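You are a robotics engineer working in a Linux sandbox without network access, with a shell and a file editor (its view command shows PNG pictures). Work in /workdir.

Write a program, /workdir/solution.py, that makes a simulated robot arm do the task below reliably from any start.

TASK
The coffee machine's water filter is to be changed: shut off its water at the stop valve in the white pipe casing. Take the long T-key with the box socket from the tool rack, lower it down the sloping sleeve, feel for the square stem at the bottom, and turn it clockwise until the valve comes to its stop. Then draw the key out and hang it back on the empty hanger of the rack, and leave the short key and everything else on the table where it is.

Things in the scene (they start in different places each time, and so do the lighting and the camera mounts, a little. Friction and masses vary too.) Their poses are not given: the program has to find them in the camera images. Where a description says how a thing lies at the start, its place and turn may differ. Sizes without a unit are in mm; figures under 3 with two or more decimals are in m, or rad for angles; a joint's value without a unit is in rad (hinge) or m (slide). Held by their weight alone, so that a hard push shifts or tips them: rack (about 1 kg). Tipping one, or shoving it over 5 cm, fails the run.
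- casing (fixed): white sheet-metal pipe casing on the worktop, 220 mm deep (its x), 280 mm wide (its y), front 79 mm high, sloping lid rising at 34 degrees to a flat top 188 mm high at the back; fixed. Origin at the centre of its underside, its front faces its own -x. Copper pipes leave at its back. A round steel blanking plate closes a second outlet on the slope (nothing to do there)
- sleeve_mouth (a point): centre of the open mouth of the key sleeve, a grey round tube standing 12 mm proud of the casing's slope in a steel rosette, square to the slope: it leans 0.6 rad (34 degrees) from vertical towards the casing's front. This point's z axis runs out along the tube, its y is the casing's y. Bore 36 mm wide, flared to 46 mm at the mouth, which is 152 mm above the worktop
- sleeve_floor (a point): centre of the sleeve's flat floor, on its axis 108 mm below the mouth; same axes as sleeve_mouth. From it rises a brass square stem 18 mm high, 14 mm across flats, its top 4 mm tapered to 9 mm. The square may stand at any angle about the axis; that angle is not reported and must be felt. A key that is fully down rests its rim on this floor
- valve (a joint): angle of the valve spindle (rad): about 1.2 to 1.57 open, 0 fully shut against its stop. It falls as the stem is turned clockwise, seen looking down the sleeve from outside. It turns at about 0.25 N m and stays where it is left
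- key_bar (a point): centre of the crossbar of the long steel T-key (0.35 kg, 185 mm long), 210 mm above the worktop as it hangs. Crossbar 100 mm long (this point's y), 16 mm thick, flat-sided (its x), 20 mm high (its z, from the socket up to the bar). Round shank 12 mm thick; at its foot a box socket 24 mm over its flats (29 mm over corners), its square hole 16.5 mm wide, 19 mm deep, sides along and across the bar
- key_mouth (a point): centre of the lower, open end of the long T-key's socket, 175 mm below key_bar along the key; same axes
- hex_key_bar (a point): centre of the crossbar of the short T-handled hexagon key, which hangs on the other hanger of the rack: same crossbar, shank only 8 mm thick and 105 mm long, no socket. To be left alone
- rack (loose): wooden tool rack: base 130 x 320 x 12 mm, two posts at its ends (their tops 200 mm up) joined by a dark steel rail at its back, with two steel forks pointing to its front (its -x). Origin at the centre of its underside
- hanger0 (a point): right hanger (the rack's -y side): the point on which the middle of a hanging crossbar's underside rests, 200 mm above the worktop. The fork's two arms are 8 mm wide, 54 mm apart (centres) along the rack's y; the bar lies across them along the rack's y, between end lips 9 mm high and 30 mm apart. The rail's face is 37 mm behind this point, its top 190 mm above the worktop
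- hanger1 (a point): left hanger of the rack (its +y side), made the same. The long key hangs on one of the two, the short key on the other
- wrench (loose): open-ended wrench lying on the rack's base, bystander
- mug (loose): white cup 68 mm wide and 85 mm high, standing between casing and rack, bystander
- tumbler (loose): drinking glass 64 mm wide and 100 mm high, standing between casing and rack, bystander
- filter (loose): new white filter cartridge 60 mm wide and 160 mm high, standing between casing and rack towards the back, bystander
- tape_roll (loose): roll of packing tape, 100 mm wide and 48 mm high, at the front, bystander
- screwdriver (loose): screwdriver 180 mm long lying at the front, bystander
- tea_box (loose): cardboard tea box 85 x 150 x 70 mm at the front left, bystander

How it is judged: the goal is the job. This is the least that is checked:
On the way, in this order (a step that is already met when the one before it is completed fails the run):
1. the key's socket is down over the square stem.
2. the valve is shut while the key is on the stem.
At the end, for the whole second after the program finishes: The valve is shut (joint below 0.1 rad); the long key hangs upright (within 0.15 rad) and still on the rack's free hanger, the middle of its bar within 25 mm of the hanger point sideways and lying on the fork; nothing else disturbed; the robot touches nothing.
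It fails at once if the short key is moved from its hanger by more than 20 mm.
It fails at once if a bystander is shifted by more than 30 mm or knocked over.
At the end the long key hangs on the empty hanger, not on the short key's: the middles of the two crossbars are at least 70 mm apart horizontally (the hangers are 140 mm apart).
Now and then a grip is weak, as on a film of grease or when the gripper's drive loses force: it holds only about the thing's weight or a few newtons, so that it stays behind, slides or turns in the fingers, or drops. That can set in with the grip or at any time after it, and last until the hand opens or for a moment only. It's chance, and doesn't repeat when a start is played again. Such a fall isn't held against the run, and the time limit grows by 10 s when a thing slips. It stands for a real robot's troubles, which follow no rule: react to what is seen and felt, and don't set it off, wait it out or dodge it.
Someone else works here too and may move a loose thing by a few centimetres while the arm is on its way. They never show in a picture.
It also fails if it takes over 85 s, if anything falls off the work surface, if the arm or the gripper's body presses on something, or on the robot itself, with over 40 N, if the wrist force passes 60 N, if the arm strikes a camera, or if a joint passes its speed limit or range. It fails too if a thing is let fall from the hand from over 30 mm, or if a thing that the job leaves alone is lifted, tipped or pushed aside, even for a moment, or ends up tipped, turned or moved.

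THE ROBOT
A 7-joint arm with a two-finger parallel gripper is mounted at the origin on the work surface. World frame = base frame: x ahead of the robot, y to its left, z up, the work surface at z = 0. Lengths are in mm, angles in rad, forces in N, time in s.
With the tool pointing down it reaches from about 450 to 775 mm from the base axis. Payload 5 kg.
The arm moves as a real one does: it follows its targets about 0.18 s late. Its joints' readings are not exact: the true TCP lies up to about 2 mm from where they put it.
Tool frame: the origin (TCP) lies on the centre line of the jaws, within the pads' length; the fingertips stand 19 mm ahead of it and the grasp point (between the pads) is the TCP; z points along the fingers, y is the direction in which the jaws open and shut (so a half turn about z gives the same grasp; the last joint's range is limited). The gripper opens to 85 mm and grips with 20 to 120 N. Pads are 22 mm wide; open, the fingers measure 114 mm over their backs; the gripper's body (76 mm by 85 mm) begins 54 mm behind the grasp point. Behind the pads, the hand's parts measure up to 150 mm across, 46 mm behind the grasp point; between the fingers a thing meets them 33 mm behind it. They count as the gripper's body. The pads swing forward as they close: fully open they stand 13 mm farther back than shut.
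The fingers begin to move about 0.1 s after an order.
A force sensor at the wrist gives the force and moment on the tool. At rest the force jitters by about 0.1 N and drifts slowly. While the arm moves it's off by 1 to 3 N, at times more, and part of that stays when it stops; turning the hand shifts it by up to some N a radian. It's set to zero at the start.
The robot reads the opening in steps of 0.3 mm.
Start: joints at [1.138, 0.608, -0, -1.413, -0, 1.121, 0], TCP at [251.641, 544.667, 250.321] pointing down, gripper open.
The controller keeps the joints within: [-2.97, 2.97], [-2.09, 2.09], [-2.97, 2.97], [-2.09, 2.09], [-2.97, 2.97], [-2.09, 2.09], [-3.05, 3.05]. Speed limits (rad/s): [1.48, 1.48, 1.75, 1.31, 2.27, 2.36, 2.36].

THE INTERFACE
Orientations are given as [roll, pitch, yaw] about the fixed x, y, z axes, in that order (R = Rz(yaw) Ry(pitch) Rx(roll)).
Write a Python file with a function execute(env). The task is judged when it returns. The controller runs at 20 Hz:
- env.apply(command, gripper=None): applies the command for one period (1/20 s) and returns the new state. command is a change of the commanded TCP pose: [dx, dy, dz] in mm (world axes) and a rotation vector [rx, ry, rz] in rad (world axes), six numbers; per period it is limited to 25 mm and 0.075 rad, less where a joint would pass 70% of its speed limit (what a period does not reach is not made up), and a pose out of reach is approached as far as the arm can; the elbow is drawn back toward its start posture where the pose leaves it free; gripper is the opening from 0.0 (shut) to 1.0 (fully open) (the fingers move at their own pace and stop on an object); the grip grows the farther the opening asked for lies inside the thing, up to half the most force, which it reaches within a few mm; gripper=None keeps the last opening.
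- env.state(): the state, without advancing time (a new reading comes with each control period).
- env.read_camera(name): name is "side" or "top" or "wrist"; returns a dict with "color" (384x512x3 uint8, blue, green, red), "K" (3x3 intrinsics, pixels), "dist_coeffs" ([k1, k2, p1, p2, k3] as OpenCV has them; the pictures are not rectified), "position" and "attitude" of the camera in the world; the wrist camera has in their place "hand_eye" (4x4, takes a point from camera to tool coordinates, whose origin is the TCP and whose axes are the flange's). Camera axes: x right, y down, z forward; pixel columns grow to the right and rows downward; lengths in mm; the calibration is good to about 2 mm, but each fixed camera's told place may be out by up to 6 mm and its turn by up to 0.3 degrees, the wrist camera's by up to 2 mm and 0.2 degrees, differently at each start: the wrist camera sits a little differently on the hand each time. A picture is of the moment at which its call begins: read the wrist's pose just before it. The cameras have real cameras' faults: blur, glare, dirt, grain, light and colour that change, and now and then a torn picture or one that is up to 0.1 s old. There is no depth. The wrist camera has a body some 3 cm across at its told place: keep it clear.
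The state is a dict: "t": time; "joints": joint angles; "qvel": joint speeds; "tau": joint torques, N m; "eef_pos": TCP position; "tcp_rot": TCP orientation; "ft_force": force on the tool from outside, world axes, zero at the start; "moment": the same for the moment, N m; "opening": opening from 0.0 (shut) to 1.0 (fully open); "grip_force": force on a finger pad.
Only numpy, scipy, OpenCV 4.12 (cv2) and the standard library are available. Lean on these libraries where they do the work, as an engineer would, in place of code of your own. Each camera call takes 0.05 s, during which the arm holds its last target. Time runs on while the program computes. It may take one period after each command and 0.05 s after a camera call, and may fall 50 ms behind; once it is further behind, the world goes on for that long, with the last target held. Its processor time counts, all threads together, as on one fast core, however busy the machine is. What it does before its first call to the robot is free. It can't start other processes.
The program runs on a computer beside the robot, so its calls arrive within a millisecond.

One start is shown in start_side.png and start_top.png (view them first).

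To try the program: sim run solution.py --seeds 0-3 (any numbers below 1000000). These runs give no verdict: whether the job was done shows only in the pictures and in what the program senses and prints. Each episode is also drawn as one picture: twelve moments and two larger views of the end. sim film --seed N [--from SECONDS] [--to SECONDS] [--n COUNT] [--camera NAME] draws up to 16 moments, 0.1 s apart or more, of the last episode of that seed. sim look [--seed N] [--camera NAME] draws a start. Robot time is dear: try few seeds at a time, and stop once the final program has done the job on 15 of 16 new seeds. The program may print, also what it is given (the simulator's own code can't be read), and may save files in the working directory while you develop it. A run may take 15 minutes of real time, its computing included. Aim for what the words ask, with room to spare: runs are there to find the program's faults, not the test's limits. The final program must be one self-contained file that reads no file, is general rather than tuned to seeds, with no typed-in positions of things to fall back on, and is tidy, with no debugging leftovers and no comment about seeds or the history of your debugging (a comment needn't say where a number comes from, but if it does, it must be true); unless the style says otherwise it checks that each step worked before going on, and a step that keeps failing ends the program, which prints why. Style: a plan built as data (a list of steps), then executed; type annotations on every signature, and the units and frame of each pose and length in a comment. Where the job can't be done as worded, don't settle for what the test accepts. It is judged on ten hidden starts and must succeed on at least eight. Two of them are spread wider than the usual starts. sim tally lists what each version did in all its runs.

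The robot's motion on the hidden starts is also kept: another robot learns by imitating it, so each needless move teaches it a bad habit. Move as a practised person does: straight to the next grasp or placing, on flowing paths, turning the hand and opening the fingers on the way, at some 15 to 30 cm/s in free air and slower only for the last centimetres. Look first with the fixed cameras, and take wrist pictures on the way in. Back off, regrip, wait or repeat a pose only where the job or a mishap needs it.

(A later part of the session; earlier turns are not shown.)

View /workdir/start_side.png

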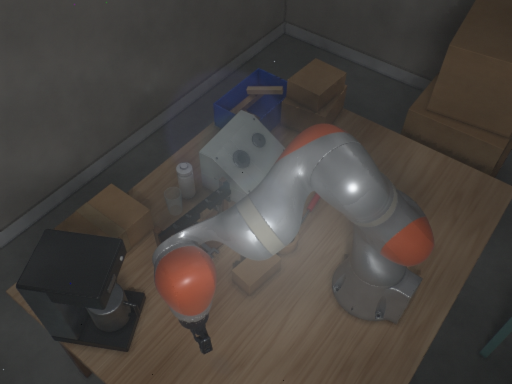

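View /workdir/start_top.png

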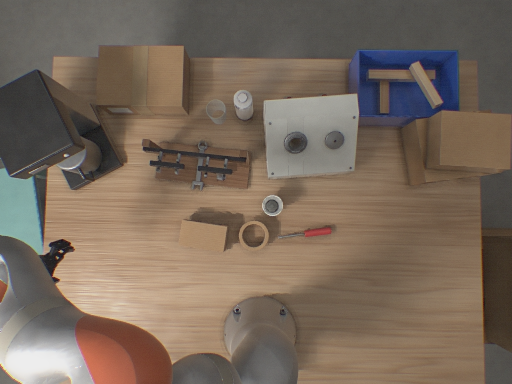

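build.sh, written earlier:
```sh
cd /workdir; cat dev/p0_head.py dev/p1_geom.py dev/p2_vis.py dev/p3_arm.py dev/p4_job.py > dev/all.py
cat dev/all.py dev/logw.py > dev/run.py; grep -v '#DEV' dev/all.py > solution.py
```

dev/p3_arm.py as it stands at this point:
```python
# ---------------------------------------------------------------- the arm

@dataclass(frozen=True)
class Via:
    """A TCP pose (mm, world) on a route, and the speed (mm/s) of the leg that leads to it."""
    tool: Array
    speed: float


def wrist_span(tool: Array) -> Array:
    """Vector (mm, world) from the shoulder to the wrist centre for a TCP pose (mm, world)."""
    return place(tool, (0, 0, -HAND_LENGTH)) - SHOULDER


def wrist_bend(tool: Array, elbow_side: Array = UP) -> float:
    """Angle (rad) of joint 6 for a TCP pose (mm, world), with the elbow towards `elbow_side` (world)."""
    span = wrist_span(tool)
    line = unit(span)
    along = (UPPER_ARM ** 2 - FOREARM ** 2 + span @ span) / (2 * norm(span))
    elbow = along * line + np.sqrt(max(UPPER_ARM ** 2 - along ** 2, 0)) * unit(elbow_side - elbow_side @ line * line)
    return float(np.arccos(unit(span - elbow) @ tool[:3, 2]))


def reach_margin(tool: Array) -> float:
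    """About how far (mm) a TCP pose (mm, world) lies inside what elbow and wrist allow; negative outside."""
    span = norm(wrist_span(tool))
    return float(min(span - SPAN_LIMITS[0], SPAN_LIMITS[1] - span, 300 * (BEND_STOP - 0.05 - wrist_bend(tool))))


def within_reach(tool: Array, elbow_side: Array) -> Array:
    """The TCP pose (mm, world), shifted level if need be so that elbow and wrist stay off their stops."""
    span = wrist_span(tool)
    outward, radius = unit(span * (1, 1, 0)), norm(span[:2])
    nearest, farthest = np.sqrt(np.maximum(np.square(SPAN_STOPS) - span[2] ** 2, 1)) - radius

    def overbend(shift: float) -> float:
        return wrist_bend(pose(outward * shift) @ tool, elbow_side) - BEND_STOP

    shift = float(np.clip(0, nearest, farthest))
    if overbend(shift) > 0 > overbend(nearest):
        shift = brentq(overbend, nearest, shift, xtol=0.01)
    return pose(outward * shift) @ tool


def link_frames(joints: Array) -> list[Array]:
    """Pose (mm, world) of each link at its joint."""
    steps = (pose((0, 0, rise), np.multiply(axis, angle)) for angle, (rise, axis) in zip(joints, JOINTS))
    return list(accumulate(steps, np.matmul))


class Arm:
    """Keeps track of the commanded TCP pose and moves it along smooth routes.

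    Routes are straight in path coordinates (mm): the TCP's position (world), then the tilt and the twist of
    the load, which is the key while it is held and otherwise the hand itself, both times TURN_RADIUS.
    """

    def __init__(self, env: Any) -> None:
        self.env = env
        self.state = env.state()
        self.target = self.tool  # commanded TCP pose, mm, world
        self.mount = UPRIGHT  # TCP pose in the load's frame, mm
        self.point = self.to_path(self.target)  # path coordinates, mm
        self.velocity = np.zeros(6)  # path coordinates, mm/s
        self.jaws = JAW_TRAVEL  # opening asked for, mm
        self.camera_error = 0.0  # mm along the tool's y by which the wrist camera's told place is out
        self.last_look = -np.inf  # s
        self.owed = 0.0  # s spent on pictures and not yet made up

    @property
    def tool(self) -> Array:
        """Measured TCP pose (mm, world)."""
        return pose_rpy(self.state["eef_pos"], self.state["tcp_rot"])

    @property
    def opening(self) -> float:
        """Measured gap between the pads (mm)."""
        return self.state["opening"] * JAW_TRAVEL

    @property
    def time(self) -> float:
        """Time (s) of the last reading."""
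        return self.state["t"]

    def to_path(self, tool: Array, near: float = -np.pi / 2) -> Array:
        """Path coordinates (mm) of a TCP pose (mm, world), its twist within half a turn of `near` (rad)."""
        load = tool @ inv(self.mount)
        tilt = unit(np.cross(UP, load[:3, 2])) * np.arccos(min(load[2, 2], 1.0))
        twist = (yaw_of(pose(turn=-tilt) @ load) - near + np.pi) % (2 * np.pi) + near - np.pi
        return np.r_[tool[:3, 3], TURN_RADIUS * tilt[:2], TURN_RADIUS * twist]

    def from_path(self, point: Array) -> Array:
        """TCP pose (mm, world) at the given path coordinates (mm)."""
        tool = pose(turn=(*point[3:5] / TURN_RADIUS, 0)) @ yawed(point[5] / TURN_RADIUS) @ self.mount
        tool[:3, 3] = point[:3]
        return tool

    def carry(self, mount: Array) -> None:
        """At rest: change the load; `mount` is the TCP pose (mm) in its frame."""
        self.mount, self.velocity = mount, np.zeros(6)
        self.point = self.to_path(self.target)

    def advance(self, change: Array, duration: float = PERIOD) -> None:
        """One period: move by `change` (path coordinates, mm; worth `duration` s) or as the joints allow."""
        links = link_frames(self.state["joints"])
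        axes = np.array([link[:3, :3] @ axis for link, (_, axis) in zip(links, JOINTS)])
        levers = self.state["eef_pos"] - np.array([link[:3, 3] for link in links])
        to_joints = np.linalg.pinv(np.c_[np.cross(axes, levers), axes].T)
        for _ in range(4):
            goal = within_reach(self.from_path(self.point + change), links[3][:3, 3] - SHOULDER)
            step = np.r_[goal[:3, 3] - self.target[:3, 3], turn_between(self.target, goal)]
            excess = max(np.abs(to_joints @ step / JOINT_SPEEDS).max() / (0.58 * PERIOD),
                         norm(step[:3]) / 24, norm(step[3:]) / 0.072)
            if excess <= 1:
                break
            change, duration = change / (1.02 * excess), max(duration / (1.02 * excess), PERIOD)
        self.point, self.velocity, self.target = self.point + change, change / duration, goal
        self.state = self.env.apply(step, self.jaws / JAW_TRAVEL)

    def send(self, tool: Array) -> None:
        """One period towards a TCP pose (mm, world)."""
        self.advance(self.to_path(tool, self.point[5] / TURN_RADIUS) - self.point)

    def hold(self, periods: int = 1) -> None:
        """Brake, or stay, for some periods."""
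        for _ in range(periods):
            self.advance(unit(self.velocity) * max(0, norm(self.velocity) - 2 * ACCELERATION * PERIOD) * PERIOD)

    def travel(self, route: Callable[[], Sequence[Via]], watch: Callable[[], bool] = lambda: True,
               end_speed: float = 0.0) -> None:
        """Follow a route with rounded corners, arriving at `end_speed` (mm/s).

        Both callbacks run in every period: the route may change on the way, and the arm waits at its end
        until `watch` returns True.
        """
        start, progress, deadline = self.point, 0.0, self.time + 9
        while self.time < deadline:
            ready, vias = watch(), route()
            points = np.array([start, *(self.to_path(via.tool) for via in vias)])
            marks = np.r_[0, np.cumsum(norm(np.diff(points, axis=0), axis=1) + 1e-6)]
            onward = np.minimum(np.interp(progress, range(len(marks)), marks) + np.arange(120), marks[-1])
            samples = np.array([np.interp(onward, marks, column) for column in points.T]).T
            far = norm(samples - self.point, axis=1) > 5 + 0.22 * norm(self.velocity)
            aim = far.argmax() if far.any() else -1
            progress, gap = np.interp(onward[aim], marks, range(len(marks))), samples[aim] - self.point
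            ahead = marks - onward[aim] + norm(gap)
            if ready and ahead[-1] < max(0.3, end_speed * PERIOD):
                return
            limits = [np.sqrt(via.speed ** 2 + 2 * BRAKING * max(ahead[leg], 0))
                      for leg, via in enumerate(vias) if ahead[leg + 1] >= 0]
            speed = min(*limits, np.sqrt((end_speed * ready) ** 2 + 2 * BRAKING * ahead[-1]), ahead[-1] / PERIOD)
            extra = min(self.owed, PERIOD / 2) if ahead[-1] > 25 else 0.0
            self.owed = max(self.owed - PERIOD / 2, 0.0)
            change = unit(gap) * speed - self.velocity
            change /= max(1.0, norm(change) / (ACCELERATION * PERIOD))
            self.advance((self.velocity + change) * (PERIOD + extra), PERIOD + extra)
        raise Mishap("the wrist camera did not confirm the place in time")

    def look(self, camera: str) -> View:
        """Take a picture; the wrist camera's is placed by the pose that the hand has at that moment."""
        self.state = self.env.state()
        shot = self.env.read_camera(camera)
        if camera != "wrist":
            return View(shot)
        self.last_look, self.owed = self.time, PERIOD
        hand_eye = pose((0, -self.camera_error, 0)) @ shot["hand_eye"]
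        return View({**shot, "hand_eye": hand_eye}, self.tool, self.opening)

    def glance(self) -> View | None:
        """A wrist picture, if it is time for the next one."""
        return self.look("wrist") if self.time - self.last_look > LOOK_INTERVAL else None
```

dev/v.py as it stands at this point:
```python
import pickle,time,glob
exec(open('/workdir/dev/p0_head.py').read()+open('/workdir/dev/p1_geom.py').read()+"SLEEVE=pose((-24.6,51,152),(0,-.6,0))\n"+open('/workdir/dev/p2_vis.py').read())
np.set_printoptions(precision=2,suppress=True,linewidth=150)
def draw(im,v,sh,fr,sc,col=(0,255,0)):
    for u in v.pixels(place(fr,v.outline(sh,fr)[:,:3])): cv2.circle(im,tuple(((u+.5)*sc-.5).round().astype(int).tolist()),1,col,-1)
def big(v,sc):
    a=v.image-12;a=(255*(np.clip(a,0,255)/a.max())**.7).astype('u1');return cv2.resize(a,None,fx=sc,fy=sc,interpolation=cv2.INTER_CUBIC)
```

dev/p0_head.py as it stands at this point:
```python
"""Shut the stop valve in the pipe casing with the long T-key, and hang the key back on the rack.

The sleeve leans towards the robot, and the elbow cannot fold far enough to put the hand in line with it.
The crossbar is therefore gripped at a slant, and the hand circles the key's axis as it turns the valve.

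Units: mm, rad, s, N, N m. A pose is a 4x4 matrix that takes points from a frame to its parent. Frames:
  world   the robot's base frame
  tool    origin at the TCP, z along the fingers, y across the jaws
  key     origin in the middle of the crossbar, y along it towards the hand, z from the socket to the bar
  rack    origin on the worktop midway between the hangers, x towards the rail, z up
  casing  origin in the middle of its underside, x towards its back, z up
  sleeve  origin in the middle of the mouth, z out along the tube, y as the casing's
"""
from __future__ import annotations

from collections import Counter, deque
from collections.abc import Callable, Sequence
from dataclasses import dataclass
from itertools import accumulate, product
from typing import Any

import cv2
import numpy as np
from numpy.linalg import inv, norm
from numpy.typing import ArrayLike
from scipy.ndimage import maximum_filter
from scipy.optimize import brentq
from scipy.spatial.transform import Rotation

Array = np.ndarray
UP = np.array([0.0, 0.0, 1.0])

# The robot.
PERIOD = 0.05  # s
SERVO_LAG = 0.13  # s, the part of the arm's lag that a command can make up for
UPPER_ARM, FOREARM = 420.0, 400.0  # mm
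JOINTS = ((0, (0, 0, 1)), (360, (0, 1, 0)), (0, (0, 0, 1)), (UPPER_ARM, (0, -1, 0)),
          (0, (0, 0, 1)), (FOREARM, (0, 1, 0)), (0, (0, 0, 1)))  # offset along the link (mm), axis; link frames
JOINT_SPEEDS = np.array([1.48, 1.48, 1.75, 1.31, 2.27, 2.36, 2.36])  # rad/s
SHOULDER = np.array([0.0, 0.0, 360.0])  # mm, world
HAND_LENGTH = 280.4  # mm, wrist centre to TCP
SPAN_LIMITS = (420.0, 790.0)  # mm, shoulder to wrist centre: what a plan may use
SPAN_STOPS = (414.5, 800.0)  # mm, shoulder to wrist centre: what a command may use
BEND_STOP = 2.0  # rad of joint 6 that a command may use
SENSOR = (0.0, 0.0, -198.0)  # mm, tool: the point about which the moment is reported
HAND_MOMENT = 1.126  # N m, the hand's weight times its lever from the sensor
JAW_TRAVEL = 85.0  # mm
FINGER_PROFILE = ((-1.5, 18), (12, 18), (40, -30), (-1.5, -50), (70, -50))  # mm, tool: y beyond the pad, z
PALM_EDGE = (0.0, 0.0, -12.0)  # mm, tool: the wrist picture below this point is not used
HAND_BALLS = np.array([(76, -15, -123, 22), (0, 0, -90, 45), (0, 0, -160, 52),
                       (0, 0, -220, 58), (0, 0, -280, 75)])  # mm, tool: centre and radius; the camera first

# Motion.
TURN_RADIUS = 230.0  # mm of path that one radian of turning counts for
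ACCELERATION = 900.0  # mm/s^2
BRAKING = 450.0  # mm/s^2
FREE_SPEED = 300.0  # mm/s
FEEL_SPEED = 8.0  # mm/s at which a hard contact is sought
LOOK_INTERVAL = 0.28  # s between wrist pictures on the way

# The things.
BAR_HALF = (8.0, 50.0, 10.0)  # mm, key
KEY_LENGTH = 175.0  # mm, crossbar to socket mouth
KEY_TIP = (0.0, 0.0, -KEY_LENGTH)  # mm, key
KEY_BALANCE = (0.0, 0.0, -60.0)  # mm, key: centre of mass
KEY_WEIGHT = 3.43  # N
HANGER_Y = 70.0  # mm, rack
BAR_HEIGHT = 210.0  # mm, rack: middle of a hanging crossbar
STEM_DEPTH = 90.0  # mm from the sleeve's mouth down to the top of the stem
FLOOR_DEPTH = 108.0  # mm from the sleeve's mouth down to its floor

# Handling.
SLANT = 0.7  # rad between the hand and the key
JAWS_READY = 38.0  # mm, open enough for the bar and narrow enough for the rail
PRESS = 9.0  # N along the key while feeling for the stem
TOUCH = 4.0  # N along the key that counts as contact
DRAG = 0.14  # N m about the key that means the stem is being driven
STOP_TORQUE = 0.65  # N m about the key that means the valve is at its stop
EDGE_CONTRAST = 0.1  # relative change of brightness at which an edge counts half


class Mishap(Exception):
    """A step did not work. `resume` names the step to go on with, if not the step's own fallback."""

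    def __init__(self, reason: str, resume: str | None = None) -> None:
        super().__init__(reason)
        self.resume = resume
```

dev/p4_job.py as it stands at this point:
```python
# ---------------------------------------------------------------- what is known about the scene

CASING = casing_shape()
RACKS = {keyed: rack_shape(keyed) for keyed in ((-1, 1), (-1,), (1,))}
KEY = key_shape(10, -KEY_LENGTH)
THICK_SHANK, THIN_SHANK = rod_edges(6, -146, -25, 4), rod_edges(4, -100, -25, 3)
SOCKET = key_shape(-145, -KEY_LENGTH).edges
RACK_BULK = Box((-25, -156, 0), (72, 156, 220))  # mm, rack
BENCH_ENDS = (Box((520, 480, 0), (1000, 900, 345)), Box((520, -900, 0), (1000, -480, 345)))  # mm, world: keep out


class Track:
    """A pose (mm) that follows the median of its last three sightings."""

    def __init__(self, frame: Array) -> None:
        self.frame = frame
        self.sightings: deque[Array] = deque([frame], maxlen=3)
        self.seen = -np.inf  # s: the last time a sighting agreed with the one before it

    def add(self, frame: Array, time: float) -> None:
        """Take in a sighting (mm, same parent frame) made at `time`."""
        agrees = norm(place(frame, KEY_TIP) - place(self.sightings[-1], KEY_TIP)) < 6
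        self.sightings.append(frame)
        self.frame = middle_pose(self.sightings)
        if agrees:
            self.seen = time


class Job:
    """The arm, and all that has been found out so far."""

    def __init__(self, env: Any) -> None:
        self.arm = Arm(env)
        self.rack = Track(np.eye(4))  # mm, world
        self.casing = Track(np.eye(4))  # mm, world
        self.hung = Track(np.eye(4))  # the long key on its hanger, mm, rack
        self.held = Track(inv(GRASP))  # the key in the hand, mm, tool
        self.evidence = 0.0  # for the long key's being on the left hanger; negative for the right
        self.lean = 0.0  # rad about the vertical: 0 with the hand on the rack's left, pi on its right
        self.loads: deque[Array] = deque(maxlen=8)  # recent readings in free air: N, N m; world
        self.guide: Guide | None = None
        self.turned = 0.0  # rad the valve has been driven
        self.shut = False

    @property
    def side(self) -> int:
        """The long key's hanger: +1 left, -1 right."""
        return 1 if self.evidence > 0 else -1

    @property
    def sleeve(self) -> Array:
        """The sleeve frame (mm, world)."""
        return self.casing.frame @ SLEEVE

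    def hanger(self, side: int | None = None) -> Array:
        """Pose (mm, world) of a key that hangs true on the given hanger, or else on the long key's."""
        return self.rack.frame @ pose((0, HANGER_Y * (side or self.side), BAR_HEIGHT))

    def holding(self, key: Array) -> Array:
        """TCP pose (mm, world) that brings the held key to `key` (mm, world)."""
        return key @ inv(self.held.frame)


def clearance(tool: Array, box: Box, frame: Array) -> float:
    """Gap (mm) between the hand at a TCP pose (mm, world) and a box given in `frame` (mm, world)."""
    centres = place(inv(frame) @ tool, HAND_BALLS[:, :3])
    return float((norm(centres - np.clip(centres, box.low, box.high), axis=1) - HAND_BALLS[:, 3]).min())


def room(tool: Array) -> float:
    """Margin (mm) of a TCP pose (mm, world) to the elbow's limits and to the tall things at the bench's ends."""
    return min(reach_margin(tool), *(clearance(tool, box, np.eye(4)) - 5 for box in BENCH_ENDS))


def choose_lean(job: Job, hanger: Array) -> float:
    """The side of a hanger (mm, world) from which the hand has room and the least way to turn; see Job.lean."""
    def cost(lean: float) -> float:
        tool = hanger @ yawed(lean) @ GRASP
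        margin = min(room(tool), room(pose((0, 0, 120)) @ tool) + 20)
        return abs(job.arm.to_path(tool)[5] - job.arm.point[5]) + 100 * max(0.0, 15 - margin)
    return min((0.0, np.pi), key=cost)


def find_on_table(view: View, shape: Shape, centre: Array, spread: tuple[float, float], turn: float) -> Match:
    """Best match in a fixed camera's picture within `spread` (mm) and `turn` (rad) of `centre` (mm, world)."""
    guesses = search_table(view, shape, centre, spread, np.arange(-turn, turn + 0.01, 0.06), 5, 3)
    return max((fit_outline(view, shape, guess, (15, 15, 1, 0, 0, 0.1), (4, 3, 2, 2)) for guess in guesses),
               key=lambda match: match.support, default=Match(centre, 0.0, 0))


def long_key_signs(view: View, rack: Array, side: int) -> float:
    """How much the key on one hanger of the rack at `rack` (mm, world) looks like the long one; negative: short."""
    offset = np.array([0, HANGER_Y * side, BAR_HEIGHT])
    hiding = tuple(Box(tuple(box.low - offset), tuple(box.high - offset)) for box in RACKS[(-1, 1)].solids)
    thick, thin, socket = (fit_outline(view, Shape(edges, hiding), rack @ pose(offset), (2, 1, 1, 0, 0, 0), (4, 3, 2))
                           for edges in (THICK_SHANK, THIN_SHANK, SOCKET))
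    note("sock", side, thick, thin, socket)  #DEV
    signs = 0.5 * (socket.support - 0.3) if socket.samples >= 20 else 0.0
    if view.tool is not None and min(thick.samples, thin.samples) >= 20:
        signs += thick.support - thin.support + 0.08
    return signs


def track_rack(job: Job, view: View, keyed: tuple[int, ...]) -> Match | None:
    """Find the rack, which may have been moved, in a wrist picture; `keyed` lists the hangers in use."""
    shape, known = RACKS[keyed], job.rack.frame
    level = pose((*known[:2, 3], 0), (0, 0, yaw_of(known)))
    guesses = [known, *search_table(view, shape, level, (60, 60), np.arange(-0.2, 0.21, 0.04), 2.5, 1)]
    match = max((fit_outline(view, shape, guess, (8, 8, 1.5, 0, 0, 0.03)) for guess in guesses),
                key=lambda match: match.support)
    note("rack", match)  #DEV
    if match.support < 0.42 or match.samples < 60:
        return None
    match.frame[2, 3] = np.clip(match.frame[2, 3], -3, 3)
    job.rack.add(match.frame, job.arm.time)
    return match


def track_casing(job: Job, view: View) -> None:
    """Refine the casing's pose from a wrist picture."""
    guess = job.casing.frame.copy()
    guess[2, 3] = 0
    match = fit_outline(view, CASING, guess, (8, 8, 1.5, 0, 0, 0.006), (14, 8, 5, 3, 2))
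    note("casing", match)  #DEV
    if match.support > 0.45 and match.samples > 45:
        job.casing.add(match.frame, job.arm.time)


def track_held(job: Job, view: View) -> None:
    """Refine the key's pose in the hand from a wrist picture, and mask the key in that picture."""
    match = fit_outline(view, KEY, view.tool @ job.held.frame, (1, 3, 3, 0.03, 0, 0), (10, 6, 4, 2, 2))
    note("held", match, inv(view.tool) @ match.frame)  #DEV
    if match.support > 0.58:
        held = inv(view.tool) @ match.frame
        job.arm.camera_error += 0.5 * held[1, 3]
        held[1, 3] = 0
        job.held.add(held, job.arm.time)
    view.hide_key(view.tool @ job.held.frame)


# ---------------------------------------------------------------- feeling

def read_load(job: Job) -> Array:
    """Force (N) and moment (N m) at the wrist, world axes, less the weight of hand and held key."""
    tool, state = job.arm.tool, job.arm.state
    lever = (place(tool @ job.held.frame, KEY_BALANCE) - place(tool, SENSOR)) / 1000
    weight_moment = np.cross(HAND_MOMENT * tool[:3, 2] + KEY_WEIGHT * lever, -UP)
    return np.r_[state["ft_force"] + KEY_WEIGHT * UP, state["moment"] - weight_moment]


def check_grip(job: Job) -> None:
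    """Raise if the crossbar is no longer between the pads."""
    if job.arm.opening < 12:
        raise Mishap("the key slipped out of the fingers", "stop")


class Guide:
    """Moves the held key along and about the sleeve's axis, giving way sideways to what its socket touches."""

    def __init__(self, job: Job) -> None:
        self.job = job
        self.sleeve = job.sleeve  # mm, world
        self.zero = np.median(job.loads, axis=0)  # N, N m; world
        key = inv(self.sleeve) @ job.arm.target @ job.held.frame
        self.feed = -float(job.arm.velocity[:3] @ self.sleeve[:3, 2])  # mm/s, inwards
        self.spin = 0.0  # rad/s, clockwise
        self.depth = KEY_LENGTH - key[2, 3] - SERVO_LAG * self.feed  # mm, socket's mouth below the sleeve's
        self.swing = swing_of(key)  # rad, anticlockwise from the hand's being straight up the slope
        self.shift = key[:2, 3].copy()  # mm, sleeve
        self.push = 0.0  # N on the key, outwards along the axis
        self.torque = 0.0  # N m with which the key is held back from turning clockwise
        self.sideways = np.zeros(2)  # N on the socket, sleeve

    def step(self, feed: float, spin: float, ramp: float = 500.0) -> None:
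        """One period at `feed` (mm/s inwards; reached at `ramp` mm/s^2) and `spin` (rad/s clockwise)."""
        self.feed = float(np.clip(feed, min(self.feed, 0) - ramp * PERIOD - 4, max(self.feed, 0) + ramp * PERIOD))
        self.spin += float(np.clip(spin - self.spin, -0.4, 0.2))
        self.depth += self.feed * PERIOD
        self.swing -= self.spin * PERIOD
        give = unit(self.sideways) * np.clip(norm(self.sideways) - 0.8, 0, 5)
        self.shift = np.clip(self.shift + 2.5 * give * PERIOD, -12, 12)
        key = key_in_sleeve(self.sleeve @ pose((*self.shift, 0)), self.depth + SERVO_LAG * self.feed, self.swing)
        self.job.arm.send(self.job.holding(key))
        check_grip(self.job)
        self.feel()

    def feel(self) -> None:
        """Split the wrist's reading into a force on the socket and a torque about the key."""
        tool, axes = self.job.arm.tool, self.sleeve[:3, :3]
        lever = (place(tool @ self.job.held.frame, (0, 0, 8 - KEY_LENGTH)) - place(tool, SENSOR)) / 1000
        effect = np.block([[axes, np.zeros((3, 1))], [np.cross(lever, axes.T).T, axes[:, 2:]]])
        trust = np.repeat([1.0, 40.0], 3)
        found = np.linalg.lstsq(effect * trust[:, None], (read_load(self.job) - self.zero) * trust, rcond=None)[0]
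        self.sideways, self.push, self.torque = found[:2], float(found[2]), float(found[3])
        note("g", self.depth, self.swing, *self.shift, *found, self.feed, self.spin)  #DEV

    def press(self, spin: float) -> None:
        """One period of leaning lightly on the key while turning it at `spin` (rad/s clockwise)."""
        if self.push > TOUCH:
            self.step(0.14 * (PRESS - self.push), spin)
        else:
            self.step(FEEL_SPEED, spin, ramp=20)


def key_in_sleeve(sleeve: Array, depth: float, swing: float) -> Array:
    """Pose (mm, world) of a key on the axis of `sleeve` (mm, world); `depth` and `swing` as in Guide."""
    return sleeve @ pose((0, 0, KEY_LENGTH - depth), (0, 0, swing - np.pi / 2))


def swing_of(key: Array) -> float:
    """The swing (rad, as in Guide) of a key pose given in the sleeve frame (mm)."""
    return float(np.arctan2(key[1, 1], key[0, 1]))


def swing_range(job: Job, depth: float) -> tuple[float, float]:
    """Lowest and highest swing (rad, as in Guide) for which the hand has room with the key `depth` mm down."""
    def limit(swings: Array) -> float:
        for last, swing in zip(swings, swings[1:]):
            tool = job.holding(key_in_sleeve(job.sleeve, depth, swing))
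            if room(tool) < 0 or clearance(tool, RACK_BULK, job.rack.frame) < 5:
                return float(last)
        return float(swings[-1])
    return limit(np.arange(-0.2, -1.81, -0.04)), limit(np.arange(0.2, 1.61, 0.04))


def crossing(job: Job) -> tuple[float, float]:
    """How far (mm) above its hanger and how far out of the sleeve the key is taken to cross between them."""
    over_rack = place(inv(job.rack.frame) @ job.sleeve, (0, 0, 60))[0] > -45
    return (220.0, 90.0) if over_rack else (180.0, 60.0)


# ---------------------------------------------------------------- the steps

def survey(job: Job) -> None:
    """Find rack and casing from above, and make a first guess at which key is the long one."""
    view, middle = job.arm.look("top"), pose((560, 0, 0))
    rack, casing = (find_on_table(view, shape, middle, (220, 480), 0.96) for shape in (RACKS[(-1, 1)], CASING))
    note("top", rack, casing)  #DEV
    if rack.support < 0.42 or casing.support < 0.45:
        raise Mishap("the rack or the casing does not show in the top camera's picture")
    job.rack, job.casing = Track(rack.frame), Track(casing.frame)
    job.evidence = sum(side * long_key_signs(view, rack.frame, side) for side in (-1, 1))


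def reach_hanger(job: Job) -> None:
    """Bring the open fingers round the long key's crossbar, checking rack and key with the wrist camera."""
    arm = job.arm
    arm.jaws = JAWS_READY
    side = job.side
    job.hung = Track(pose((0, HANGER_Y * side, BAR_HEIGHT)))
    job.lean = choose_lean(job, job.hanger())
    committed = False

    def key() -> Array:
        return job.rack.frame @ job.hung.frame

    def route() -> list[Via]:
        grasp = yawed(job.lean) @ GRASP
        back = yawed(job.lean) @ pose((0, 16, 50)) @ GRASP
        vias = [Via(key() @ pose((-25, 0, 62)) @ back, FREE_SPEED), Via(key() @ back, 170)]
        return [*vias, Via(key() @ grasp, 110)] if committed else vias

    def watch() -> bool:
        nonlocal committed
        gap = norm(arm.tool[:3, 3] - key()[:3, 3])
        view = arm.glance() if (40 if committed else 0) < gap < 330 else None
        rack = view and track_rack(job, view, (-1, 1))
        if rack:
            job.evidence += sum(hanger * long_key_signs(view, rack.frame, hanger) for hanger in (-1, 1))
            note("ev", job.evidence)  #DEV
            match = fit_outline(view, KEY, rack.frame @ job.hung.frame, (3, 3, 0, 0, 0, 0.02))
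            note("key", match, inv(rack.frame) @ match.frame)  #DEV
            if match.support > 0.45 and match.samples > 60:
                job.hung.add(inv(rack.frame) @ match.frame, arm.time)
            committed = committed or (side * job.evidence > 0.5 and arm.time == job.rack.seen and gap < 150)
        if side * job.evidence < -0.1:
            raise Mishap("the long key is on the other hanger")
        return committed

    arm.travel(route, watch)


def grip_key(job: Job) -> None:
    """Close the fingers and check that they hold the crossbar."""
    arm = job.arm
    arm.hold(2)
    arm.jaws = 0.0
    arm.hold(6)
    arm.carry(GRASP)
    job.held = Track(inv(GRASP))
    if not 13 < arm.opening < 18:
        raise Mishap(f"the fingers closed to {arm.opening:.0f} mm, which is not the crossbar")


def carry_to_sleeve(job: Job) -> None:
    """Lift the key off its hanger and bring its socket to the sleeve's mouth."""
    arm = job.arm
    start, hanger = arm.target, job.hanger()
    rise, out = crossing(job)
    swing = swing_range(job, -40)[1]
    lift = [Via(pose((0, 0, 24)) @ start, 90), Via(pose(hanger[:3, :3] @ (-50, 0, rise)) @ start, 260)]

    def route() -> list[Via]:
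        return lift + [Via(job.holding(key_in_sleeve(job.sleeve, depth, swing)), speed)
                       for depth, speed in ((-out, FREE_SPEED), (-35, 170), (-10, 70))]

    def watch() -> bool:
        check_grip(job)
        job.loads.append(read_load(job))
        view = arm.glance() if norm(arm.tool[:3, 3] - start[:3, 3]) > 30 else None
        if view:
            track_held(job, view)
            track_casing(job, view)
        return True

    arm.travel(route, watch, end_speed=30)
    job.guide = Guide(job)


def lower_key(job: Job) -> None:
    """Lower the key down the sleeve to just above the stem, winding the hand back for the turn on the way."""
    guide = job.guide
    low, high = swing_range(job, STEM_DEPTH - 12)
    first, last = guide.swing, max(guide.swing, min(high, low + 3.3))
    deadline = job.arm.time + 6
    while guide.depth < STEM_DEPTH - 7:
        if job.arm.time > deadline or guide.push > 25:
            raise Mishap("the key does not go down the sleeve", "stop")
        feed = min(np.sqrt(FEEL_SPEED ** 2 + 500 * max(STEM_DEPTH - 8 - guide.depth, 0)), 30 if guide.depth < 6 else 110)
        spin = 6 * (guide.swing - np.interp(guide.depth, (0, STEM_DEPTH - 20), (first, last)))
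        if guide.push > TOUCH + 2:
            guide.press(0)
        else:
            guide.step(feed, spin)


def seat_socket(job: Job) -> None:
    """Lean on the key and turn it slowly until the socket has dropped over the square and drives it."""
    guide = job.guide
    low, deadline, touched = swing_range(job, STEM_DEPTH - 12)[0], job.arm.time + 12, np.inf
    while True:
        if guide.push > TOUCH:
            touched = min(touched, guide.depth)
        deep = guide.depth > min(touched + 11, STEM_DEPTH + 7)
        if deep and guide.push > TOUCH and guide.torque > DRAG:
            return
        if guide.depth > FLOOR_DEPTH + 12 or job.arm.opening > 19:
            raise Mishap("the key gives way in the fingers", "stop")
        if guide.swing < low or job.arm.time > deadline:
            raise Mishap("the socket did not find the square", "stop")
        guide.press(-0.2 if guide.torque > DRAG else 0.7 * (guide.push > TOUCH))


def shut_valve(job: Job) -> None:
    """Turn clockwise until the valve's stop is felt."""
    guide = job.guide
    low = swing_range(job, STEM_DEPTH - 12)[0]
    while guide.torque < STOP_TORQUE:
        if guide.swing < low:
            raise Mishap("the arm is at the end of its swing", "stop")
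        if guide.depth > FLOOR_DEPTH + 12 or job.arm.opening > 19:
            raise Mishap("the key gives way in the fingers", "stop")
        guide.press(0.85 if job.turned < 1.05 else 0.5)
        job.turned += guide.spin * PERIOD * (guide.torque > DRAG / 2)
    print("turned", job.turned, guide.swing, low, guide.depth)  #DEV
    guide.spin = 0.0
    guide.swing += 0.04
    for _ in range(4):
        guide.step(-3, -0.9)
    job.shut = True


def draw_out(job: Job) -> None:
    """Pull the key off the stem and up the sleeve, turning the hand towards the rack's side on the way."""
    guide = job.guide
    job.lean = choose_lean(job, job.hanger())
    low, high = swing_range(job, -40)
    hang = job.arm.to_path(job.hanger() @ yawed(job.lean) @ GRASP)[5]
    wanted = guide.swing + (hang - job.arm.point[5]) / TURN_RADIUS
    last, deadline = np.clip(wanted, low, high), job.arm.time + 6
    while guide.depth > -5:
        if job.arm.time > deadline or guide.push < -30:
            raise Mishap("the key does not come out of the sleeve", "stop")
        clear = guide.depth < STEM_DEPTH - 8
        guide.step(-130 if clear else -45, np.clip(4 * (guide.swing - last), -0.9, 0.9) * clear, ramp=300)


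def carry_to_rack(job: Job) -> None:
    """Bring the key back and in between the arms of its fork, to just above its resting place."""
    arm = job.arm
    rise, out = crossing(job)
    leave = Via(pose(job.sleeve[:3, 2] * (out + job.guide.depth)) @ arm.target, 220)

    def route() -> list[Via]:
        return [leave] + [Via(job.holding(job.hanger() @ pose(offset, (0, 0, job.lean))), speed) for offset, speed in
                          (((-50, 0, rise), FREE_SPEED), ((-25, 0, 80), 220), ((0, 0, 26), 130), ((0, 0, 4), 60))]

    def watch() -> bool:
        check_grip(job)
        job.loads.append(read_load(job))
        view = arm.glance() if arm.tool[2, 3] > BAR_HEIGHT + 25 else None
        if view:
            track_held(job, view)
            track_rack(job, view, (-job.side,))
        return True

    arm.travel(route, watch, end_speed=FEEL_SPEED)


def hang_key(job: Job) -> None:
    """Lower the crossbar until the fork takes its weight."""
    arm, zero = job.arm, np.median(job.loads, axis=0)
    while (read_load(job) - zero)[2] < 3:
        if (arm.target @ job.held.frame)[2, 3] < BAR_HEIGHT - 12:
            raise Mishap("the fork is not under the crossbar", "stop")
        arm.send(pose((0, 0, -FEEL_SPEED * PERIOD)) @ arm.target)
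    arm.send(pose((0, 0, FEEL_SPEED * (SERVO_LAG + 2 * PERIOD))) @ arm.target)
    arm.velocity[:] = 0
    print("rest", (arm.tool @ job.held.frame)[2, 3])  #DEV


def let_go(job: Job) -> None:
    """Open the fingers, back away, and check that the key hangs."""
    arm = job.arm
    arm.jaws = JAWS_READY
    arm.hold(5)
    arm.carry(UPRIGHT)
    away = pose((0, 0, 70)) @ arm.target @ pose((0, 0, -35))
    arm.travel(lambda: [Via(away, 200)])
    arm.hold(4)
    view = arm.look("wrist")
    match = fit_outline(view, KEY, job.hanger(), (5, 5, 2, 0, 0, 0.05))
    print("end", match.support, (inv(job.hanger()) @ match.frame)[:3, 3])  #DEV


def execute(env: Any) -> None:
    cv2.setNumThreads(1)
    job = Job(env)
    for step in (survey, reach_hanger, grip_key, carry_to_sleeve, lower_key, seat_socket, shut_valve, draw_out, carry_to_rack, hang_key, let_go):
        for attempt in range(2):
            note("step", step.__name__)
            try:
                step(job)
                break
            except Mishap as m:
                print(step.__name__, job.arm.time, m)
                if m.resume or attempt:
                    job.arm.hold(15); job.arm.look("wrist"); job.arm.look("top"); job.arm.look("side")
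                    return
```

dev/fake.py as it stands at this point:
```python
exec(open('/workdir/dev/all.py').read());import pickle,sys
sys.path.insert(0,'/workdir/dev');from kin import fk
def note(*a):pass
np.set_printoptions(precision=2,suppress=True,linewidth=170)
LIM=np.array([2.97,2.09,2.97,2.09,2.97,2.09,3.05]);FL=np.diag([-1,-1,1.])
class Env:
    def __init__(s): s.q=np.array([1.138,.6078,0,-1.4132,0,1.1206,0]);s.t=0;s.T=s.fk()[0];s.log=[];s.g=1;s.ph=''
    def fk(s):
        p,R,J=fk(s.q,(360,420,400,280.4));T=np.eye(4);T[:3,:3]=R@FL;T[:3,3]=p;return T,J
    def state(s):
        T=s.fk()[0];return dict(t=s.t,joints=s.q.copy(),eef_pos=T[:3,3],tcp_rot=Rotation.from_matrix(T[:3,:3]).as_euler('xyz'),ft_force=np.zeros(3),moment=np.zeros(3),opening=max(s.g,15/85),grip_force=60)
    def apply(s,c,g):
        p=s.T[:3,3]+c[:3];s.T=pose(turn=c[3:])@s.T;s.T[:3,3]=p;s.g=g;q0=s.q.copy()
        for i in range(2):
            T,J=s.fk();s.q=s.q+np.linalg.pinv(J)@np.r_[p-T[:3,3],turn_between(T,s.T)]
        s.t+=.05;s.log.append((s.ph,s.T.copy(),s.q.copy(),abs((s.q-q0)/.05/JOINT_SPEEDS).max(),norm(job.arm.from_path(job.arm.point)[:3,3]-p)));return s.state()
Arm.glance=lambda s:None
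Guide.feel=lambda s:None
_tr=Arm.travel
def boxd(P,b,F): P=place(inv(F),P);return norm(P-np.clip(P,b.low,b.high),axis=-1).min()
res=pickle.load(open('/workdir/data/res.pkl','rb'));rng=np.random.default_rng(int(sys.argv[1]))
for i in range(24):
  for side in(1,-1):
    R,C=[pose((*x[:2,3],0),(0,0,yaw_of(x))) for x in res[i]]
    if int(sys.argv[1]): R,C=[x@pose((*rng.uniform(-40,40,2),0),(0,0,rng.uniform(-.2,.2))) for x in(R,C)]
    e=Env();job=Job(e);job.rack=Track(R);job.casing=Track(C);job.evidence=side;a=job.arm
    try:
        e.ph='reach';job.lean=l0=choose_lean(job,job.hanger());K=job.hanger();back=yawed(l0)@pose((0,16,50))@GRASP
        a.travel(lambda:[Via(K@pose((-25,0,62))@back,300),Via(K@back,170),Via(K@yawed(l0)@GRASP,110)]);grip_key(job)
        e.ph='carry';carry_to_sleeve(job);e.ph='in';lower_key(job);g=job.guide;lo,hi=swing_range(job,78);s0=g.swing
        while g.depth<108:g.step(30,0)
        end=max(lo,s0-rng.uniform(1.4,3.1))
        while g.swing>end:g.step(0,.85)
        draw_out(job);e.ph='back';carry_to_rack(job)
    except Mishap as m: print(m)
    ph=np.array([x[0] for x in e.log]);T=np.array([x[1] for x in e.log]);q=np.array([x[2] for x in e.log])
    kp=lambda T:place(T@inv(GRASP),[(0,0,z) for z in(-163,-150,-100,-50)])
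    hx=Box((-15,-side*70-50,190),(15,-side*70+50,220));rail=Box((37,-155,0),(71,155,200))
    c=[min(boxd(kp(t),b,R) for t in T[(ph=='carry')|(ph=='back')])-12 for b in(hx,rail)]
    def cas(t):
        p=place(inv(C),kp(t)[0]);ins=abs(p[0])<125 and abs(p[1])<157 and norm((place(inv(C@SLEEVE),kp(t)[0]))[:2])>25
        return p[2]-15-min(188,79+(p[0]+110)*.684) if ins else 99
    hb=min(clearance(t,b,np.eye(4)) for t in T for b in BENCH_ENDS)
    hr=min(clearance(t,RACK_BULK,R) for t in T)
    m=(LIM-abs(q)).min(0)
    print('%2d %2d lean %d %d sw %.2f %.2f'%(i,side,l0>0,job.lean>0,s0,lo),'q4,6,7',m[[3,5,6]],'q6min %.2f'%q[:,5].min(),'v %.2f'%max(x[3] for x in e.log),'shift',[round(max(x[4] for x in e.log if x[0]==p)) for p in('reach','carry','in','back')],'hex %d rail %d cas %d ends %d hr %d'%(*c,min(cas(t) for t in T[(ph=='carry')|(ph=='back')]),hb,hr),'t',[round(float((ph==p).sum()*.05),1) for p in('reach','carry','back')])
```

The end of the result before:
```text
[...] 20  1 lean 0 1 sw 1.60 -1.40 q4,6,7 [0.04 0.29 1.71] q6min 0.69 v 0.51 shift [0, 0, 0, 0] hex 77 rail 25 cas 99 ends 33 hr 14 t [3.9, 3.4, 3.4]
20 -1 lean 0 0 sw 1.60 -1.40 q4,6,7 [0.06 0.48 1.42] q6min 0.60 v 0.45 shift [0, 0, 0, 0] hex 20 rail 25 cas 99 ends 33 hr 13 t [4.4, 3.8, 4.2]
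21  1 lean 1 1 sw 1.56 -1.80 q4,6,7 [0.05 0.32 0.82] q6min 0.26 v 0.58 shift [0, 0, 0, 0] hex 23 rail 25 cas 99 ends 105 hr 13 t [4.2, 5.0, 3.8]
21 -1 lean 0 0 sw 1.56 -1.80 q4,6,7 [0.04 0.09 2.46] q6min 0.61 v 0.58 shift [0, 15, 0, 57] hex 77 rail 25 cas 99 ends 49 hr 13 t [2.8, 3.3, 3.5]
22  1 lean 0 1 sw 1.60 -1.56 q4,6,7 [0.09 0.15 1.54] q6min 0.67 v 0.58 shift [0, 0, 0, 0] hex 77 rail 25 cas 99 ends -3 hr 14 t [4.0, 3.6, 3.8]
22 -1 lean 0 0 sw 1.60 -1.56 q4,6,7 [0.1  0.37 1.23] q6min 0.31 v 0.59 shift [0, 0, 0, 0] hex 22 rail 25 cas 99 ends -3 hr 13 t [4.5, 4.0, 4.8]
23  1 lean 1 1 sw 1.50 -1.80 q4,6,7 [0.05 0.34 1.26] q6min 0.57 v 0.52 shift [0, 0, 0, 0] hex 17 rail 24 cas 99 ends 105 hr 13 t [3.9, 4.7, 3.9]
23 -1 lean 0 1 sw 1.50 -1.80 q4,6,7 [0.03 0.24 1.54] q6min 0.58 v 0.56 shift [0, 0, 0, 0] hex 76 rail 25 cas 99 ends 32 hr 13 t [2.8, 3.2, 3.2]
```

```bash
cd /workdir; python3 - <<'E'
s=open('dev/p3_arm.py').read()
s=s.replace('''    return list(accumulate(steps, np.matmul))
''','''    return list(accumulate(steps, np.matmul))


def inverse_jacobian(links: Sequence[Array]) -> Array:
    """Joint changes (rad) per change of the TCP pose (mm, rad; world), given the links' poses (mm, world)."""
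    axes = np.array([link[:3, :3] @ axis for link, (_, axis) in zip(links, JOINTS)])
    levers = place(links[-1], (0, 0, HAND_LENGTH)) - np.array([link[:3, 3] for link in links])
    return np.linalg.pinv(np.c_[np.cross(axes, levers), axes].T)


def difference(start: Array, end: Array) -> Array:
    """Shift (mm) and rotation vector (rad), world axes, from one TCP pose (mm, world) to another."""
    return np.r_[end[:3, 3] - start[:3, 3], turn_between(start, end)]
''')
a=s.index('        links = link_frames(self.state');b=s.index("        for _ in range(4):")
s=s[:a]+'''        joints = self.state["joints"]
        links = link_frames(joints + inverse_jacobian(link_frames(joints)) @ difference(self.tool, self.target))
        to_joints = inverse_jacobian(links)
        self.elbow_side += 0.1 * (links[3][:3, 3] - SHOULDER - self.elbow_side)
'''+s[b:]
s=s.replace("links[3][:3, 3] - SHOULDER)\n            step = np.r_[goal[:3, 3] - self.target[:3, 3], turn_between(self.target, goal)]","self.elbow_side)\n            step = difference(self.target, goal)")
s=s.replace('''        self.state = self.env.apply(step, self.jaws / JAW_TRAVEL)
''','''        self.state = self.env.apply(step, self.jaws / JAW_TRAVEL)
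        self.sent.append((self.time, goal))
        self.catch_up()

    def catch_up(self) -> None:
        """If the controller has cut a command short, take the loss off the pose believed to be commanded."""
        times, goals = zip(*self.sent)
        behind = [difference(goal, self.tool) for goal in goals]
        lost = np.array([np.interp(self.time - FOLLOW_LAG, times, column) for column in np.transpose(behind)])
        note("lost", norm(lost[:3]), norm(lost[3:]))  #DEV
        if norm(lost[:3]) > 5 + 0.04 * max(norm(self.velocity), norm(behind[0][:3]) / 0.3):
            print("catch up", self.time, lost)  #DEV
            for goal in goals:
                goal[:3, :3] = pose(turn=0.5 * lost[3:])[:3, :3] @ goal[:3, :3]
                goal[:3, 3] += 0.5 * lost[:3]
            self.point = self.to_path(self.target, self.point[5] / TURN_RADIUS)
''')
s=s.replace('''        self.owed = 0.0 ''','''        self.elbow_side = link_frames(self.state["joints"])[3][:3, 3] - SHOULDER  # mm, world
        self.sent: deque[tuple[float, Array]] = deque(maxlen=8)  # recent times (s) and targets (mm, world)
        self.owed = 0.0 ''')
open('dev/p3_arm.py','w').write(s)
s=open('dev/p0_head.py').read()
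s=s.replace("SERVO_LAG =","FOLLOW_LAG = 0.17  # s by which the arm follows its targets\nSERVO_LAG =").replace("the part of the arm's lag","the part of that lag")
open('dev/p0_head.py','w').write(s)
s=open('dev/p4_job.py').read()
a=s.index("BENCH_ENDS =");b=s.index("\n",a)
s=s[:a]+'''# The hand's working zone is fenced off from the tall furniture at both ends of the bench: box, its frame; mm, world.
FENCES = ((Box((0, 0, 0), (400, 400, 340)), pose((560, 478, 0), (0, 0, 0.48))),
          (Box((0, -400, 0), (400, 0, 250)), pose((525, -478, 0))))'''+s[b:]
s=s.replace("*(clearance(tool, box, np.eye(4)) - 5 for box in BENCH_ENDS))","*(clearance(tool, *fence) for fence in FENCES))").replace("to the elbow's limits and to the tall things at the bench's ends","to the arm's limits and to the fences")
s=s.replace('''def swing_range(job: Job, depth: float) -> tuple[float, float]:
    """Lowest and highest swing (rad, as in Guide) for which the hand has room with the key `depth` mm down."""
    def limit(swings: Array) -> float:
        for last, swing in zip(swings, swings[1:]):
            tool = job.holding(key_in_sleeve(job.sleeve, depth, swing))
            if room(tool) < 0 or clearance(tool, RACK_BULK, job.rack.frame) < 5:
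                return float(last)
        return float(swings[-1])
    return limit(np.arange(-0.2, -1.81, -0.04)), limit(np.arange(0.2, 1.61, 0.04))
''','''def swing_range(job: Job, shallowest: float = STEM_DEPTH - 10) -> tuple[float, float]:
    """Lowest and highest swing (rad, as in Guide) that leave the hand room from a depth (mm) down to the floor."""
    def margin(swing: float) -> float:
        tools = [job.holding(key_in_sleeve(job.sleeve, depth, swing)) for depth in (shallowest, FLOOR_DEPTH + 3)]
        return min(*map(room, tools), clearance(tools[1], RACK_BULK, job.rack.frame) - 5)

    if margin(0) < 0:
        raise Mishap("the sleeve is out of the arm's reach")
    low, high = (brentq(margin, 0, end, xtol=0.01) if margin(end) < 0 else end for end in (-1.8, 1.6))
    return low, high
''').replace("swing_range(job, STEM_DEPTH - 12)","swing_range(job)")
open('dev/p4_job.py','w').write(s)
s=open('dev/fake.py').read()
s=s.replace("clearance(t,b,np.eye(4)) for t in T for b in BENCH_ENDS","clearance(t,*b) for t in T for b in FENCES").replace("Arm.glance=","Arm.catch_up=lambda s:None\nArm.glance=").replace("swing_range(job,78)","swing_range(job)")
s=s.replace("    print('%2d %2d lean","    if m[[3,5,6]].min()<.005 or max(x[3] for x in e.log)>.66 or hb<0 or hr<3 or min(c)<10 or s0-lo<2.8 or max(x[4] for x in e.log)>10 or q[:,5].min()<.2: print('%2d %2d lean")
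open('dev/fake.py','w').write(s)
s=open('dev/show.py').read()
s=s.replace("k=='g' or","k in('g','lost') or")
open('dev/show.py','w').write(s)
E
sh dev/build.sh; for k in 0 1 2; do OMP_NUM_THREADS=1 python3 dev/fake.py $k > f$k.txt 2>&1 & done; wait; tail -n 40 f?.txt
```

```text
==> f0.txt <==
 1  1 lean 0 0 sw 1.60 -1.17 q4,6,7 [0.07 0.49 1.93] q6min 1.05 v 0.56 shift [0, 0, 0, 0] hex 78 rail 25 cas 73 ends 141 hr 13 t [4.0, 3.0, 3.0]
 1 -1 lean 0 0 sw 1.60 -1.17 q4,6,7 [0.02 0.66 1.79] q6min 1.06 v 0.55 shift [0, 0, 0, 0] hex 65 rail 25 cas 76 ends 142 hr 13 t [4.4, 3.2, 3.3]
 2  1 lean 1 1 sw 1.50 -1.80 q4,6,7 [0.01 0.35 1.02] q6min 0.32 v 0.56 shift [0, 0, 0, 16] hex 21 rail 25 cas 99 ends 120 hr 13 t [4.2, 4.8, 3.5]
 2 -1 lean 0 0 sw 1.50 -1.80 q4,6,7 [0.03 0.09 2.44] q6min 0.54 v 0.56 shift [0, 0, 0, 22] hex 77 rail 25 cas 99 ends 118 hr 13 t [2.9, 3.1, 3.9]
 3  1 lean 0 1 sw 1.46 -1.13 q4,6,7 [0.09 0.05 1.48] q6min 0.40 v 0.59 shift [0, 0, 0, 4] hex 77 rail 25 cas 78 ends -1 hr 14 t [4.0, 3.6, 3.6]
 3 -1 lean 0 0 sw 1.46 -1.13 q4,6,7 [0.01 0.31 1.16] q6min 0.24 v 0.61 shift [0, 0, 2, 0] hex 20 rail 25 cas 62 ends -1 hr 13 t [4.5, 4.0, 4.7]
18  1 lean 0 1 sw 1.03 -1.73 q4,6,7 [0.01 0.41 1.84] q6min 0.28 v 0.60 shift [0, 0, 0, 5] hex 77 rail 25 cas 73 ends 0 hr 13 t [4.0, 3.2, 3.3]
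18 -1 lean 0 1 sw 1.03 -1.73 q4,6,7 [0.01 0.34 1.64] q6min 0.20 v 0.60 shift [0, 0, 1, 20] hex 27 rail 25 cas 74 ends 0 hr 13 t [4.4, 3.6, 3.9]
19  1 lean 0 1 sw 1.60 -1.44 q4,6,7 [0.01 0.45 1.87] q6min 0.18 v 0.61 shift [0, 0, 0, 0] hex 76 rail 25 cas 60 ends -6 hr 13 t [3.9, 3.1, 3.2]
19 -1 lean 0 1 sw 1.60 -1.44 q4,6,7 [0.08 0.29 1.7 ] q6min 0.56 v 0.58 shift [0, 0, 0, 0] hex 39 rail 25 cas 67 ends -6 hr 13 t [4.2, 3.5, 3.7]
21 -1 lean 0 0 sw 1.58 -1.80 q4,6,7 [0.03 0.09 2.46] q6min 0.60 v 0.59 shift [0, 15, 0, 78] hex 77 rail 25 cas 99 ends 66 hr 13 t [2.8, 3.3, 3.6]

==> f1.txt <==
 1  1 lean 0 1 sw 1.60 -1.06 q4,6,7 [0.01 0.44 1.87] q6min 0.74 v 0.57 shift [0, 0, 5, 0] hex 78 rail 25 cas 69 ends 144 hr 13 t [4.0, 3.0, 3.3]
 2  1 lean 1 1 sw 1.24 -1.80 q4,6,7 [0.01 0.4  0.95] q6min 0.28 v 0.58 shift [0, 0, 0, 28] hex 20 rail 24 cas 99 ends 134 hr 13 t [4.2, 4.8, 3.7]
 3  1 lean 0 1 sw 1.60 -1.14 q4,6,7 [0.05 0.06 1.32] q6min 0.47 v 0.58 shift [0, 0, 0, 83] hex 77 rail 25 cas 89 ends 20 hr 13 t [4.2, 3.6, 3.9]
 3 -1 lean 0 0 sw 1.29 -1.16 q4,6,7 [0.12 0.15 1.09] q6min 0.45 v 0.57 shift [0, 0, 0, 0] hex 20 rail 25 cas 38 ends -1 hr 13 t [4.5, 4.2, 4.8]
 7  1 lean 0 1 sw 1.60 -1.49 q4,6,7 [0.01 0.44 1.81] q6min 0.36 v 0.58 shift [0, 0, 0, 4] hex 76 rail 25 cas 73 ends -15 hr 14 t [4.0, 3.2, 3.4]
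 7 -1 lean 0 1 sw 1.07 -1.57 q4,6,7 [0.08 0.26 1.7 ] q6min 0.54 v 0.57 shift [0, 0, 0, 0] hex 39 rail 25 cas 73 ends 0 hr 13 t [4.4, 3.6, 3.8]
 9 -1 lean 0 0 sw 1.60 -1.80 q4,6,7 [0.23 0.43 1.19] q6min 0.64 v 0.44 shift [0, 0, 0, 0] hex 22 rail 25 cas 99 ends -19 hr 13 t [4.5, 4.0, 4.5]
11  1 lean 1 1 sw 1.60 -1.57 q4,6,7 [0.01 0.42 1.22] q6min 0.42 v 0.47 shift [0, 0, 0, 22] hex 20 rail 25 cas 99 ends 156 hr 13 t [3.6, 4.6, 3.9]
12 -1 lean 0 1 sw 1.60 -1.59 q4,6,7 [0.06 0.08 1.42] q6min 0.66 v 0.59 shift [0, 0, 0, 15] hex 19 rail 25 cas 99 ends 35 hr 13 t [4.2, 3.6, 3.9]
18  1 lean 0 1 sw 1.20 -1.54 q4,6,7 [0.04 0.34 1.85] q6min 0.37 v 0.47 shift [0, 0, 0, 0] hex 76 rail 25 cas 62 ends 0 hr 14 t [4.0, 3.1, 3.2]
19 -1 lean 0 1 sw 0.96 -1.77 q4,6,7 [0.04 0.25 1.69] q6min 0.25 v 0.58 shift [0, 0, 0, 0] hex 49 rail 25 cas 52 ends -1 hr 13 t [4.3, 3.6, 3.8]
20 -1 lean 0 1 sw 1.60 -1.15 q4,6,7 [0.01 0.07 1.38] q6min 0.40 v 0.60 shift [0, 0, 5, 40] hex 19 rail 25 cas 99 ends 12 hr 13 t [4.4, 3.7, 4.0]
21 -1 lean 0 0 sw 1.50 -1.80 q4,6,7 [0.03 0.09 2.44] q6min 0.40 v 0.59 shift [0, 18, 0, 76] hex 77 rail 25 cas 99 ends 65 hr 13 t [2.8, 3.4, 3.7]
22  1 lean 0 1 sw 1.60 -1.58 q4,6,7 [0.11 0.09 1.49] q6min 0.58 v 0.58 shift [0, 0, 0, 0] hex 77 rail 25 cas 99 ends -13 hr 14 t [4.1, 3.7, 4.0]

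==> f2.txt <==
 0  1 lean 0 1 sw 1.04 -1.37 q4,6,7 [0.03 0.38 1.79] q6min 0.75 v 0.55 shift [0, 0, 0, 0] hex 36 rail 25 cas 79 ends 33 hr 13 t [2.8, 2.8, 2.8]
 1  1 lean 0 0 sw 1.60 -1.17 q4,6,7 [0.18 0.5  1.87] q6min 0.93 v 0.50 shift [0, 0, 0, 0] hex 78 rail 25 cas 78 ends 122 hr 13 t [4.0, 2.9, 3.1]
 1 -1 lean 0 1 sw 1.60 -1.05 q4,6,7 [0.02 0.4  1.76] q6min 0.71 v 0.54 shift [0, 0, 0, 0] hex 63 rail 25 cas 81 ends 38 hr 13 t [4.3, 3.2, 3.6]
 2  1 lean 0 0 sw 1.50 -1.80 q4,6,7 [0.03 0.08 2.46] q6min 0.42 v 0.59 shift [0, 81, 0, 136] hex 26 rail 25 cas 99 ends 43 hr 14 t [2.7, 3.7, 4.0]
 3  1 lean 0 1 sw 1.37 -1.10 q4,6,7 [0.12 0.05 1.41] q6min 0.58 v 0.58 shift [0, 0, 0, 46] hex 78 rail 25 cas 52 ends -1 hr 14 t [4.1, 3.8, 3.8]
 3 -1 lean 0 0 sw 1.39 -1.40 q4,6,7 [ 0.01 -0.22 -1.53] q6min -2.31 v 0.74 shift [0, 0, 2, 0] hex 8 rail 14 cas 33 ends 0 hr 13 t [4.5, 4.0, 5.7]
 7  1 lean 0 1 sw 1.60 -1.35 q4,6,7 [0.01 0.4  1.82] q6min 0.06 v 0.68 shift [0, 0, 0, 20] hex 77 rail 25 cas 37 ends -10 hr 13 t [4.0, 3.3, 3.5]
 7 -1 lean 0 0 sw 0.74 -1.55 q4,6,7 [0.26 0.32 1.59] q6min 0.48 v 0.48 shift [0, 0, 0, 0] hex 48 rail 25 cas 50 ends 0 hr 13 t [4.5, 4.0, 4.4]
 9  1 lean 0 1 sw 1.60 -1.80 q4,6,7 [0.05 0.1  1.41] q6min 0.31 v 0.60 shift [0, 0, 0, 12] hex 77 rail 25 cas 99 ends -19 hr 14 t [4.2, 3.7, 4.0]
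14  1 lean 0 1 sw 1.60 -1.63 q4,6,7 [0.06 0.28 1.68] q6min 0.58 v 0.54 shift [0, 0, 0, 0] hex 77 rail 25 cas 99 ends -6 hr 14 t [4.0, 3.6, 3.7]
16  1 lean 0 1 sw 1.60 -1.35 q4,6,7 [0.16 0.07 1.37] q6min 0.61 v 0.58 shift [0, 0, 0, 52] hex 78 rail 25 cas 99 ends 16 hr 14 t [4.2, 3.7, 4.0]
17  1 lean 0 0 sw 1.50 -1.80 q4,6,7 [0.03 0.1  2.24] q6min 0.36 v 0.59 shift [0, 0, 0, 32] hex 19 rail 25 cas 99 ends 59 hr 13 t [2.9, 3.5, 3.7]
19  1 lean 0 1 sw 1.60 -1.19 q4,6,7 [0.02 0.42 1.81] q6min 0.33 v 0.60 shift [0, 0, 0, 0] hex 77 rail 25 cas 38 ends 28 hr 14 t [4.0, 3.1, 3.2]
19 -1 lean 0 1 sw 1.60 -1.26 q4,6,7 [0.02 0.11 1.57] q6min 0.40 v 0.58 shift [0, 0, 0, 0] hex 36 rail 25 cas 39 ends -5 hr 13 t [4.4, 3.7, 4.0]
21  1 lean 1 1 sw 1.50 -1.80 q4,6,7 [0.04 0.36 0.68] q6min 0.17 v 0.58 shift [0, 0, 0, 0] hex 23 rail 25 cas 99 ends 142 hr 13 t [4.3, 5.0, 3.9]
21 -1 lean 0 0 sw 1.60 -1.80 q4,6,7 [0.14 0.08 2.44] q6min 0.66 v 0.59 shift [0, 22, 0, 103] hex 77 rail 25 cas 99 ends 48 hr 13 t [2.8, 3.2, 3.8]
22 -1 lean 0 1 sw 1.60 -1.80 q4,6,7 [0.2  0.09 1.4 ] q6min 0.72 v 0.59 shift [0, 0, 0, 32] hex 24 rail 25 cas 99 ends -16 hr 13 t [4.4, 3.9, 4.2]
```

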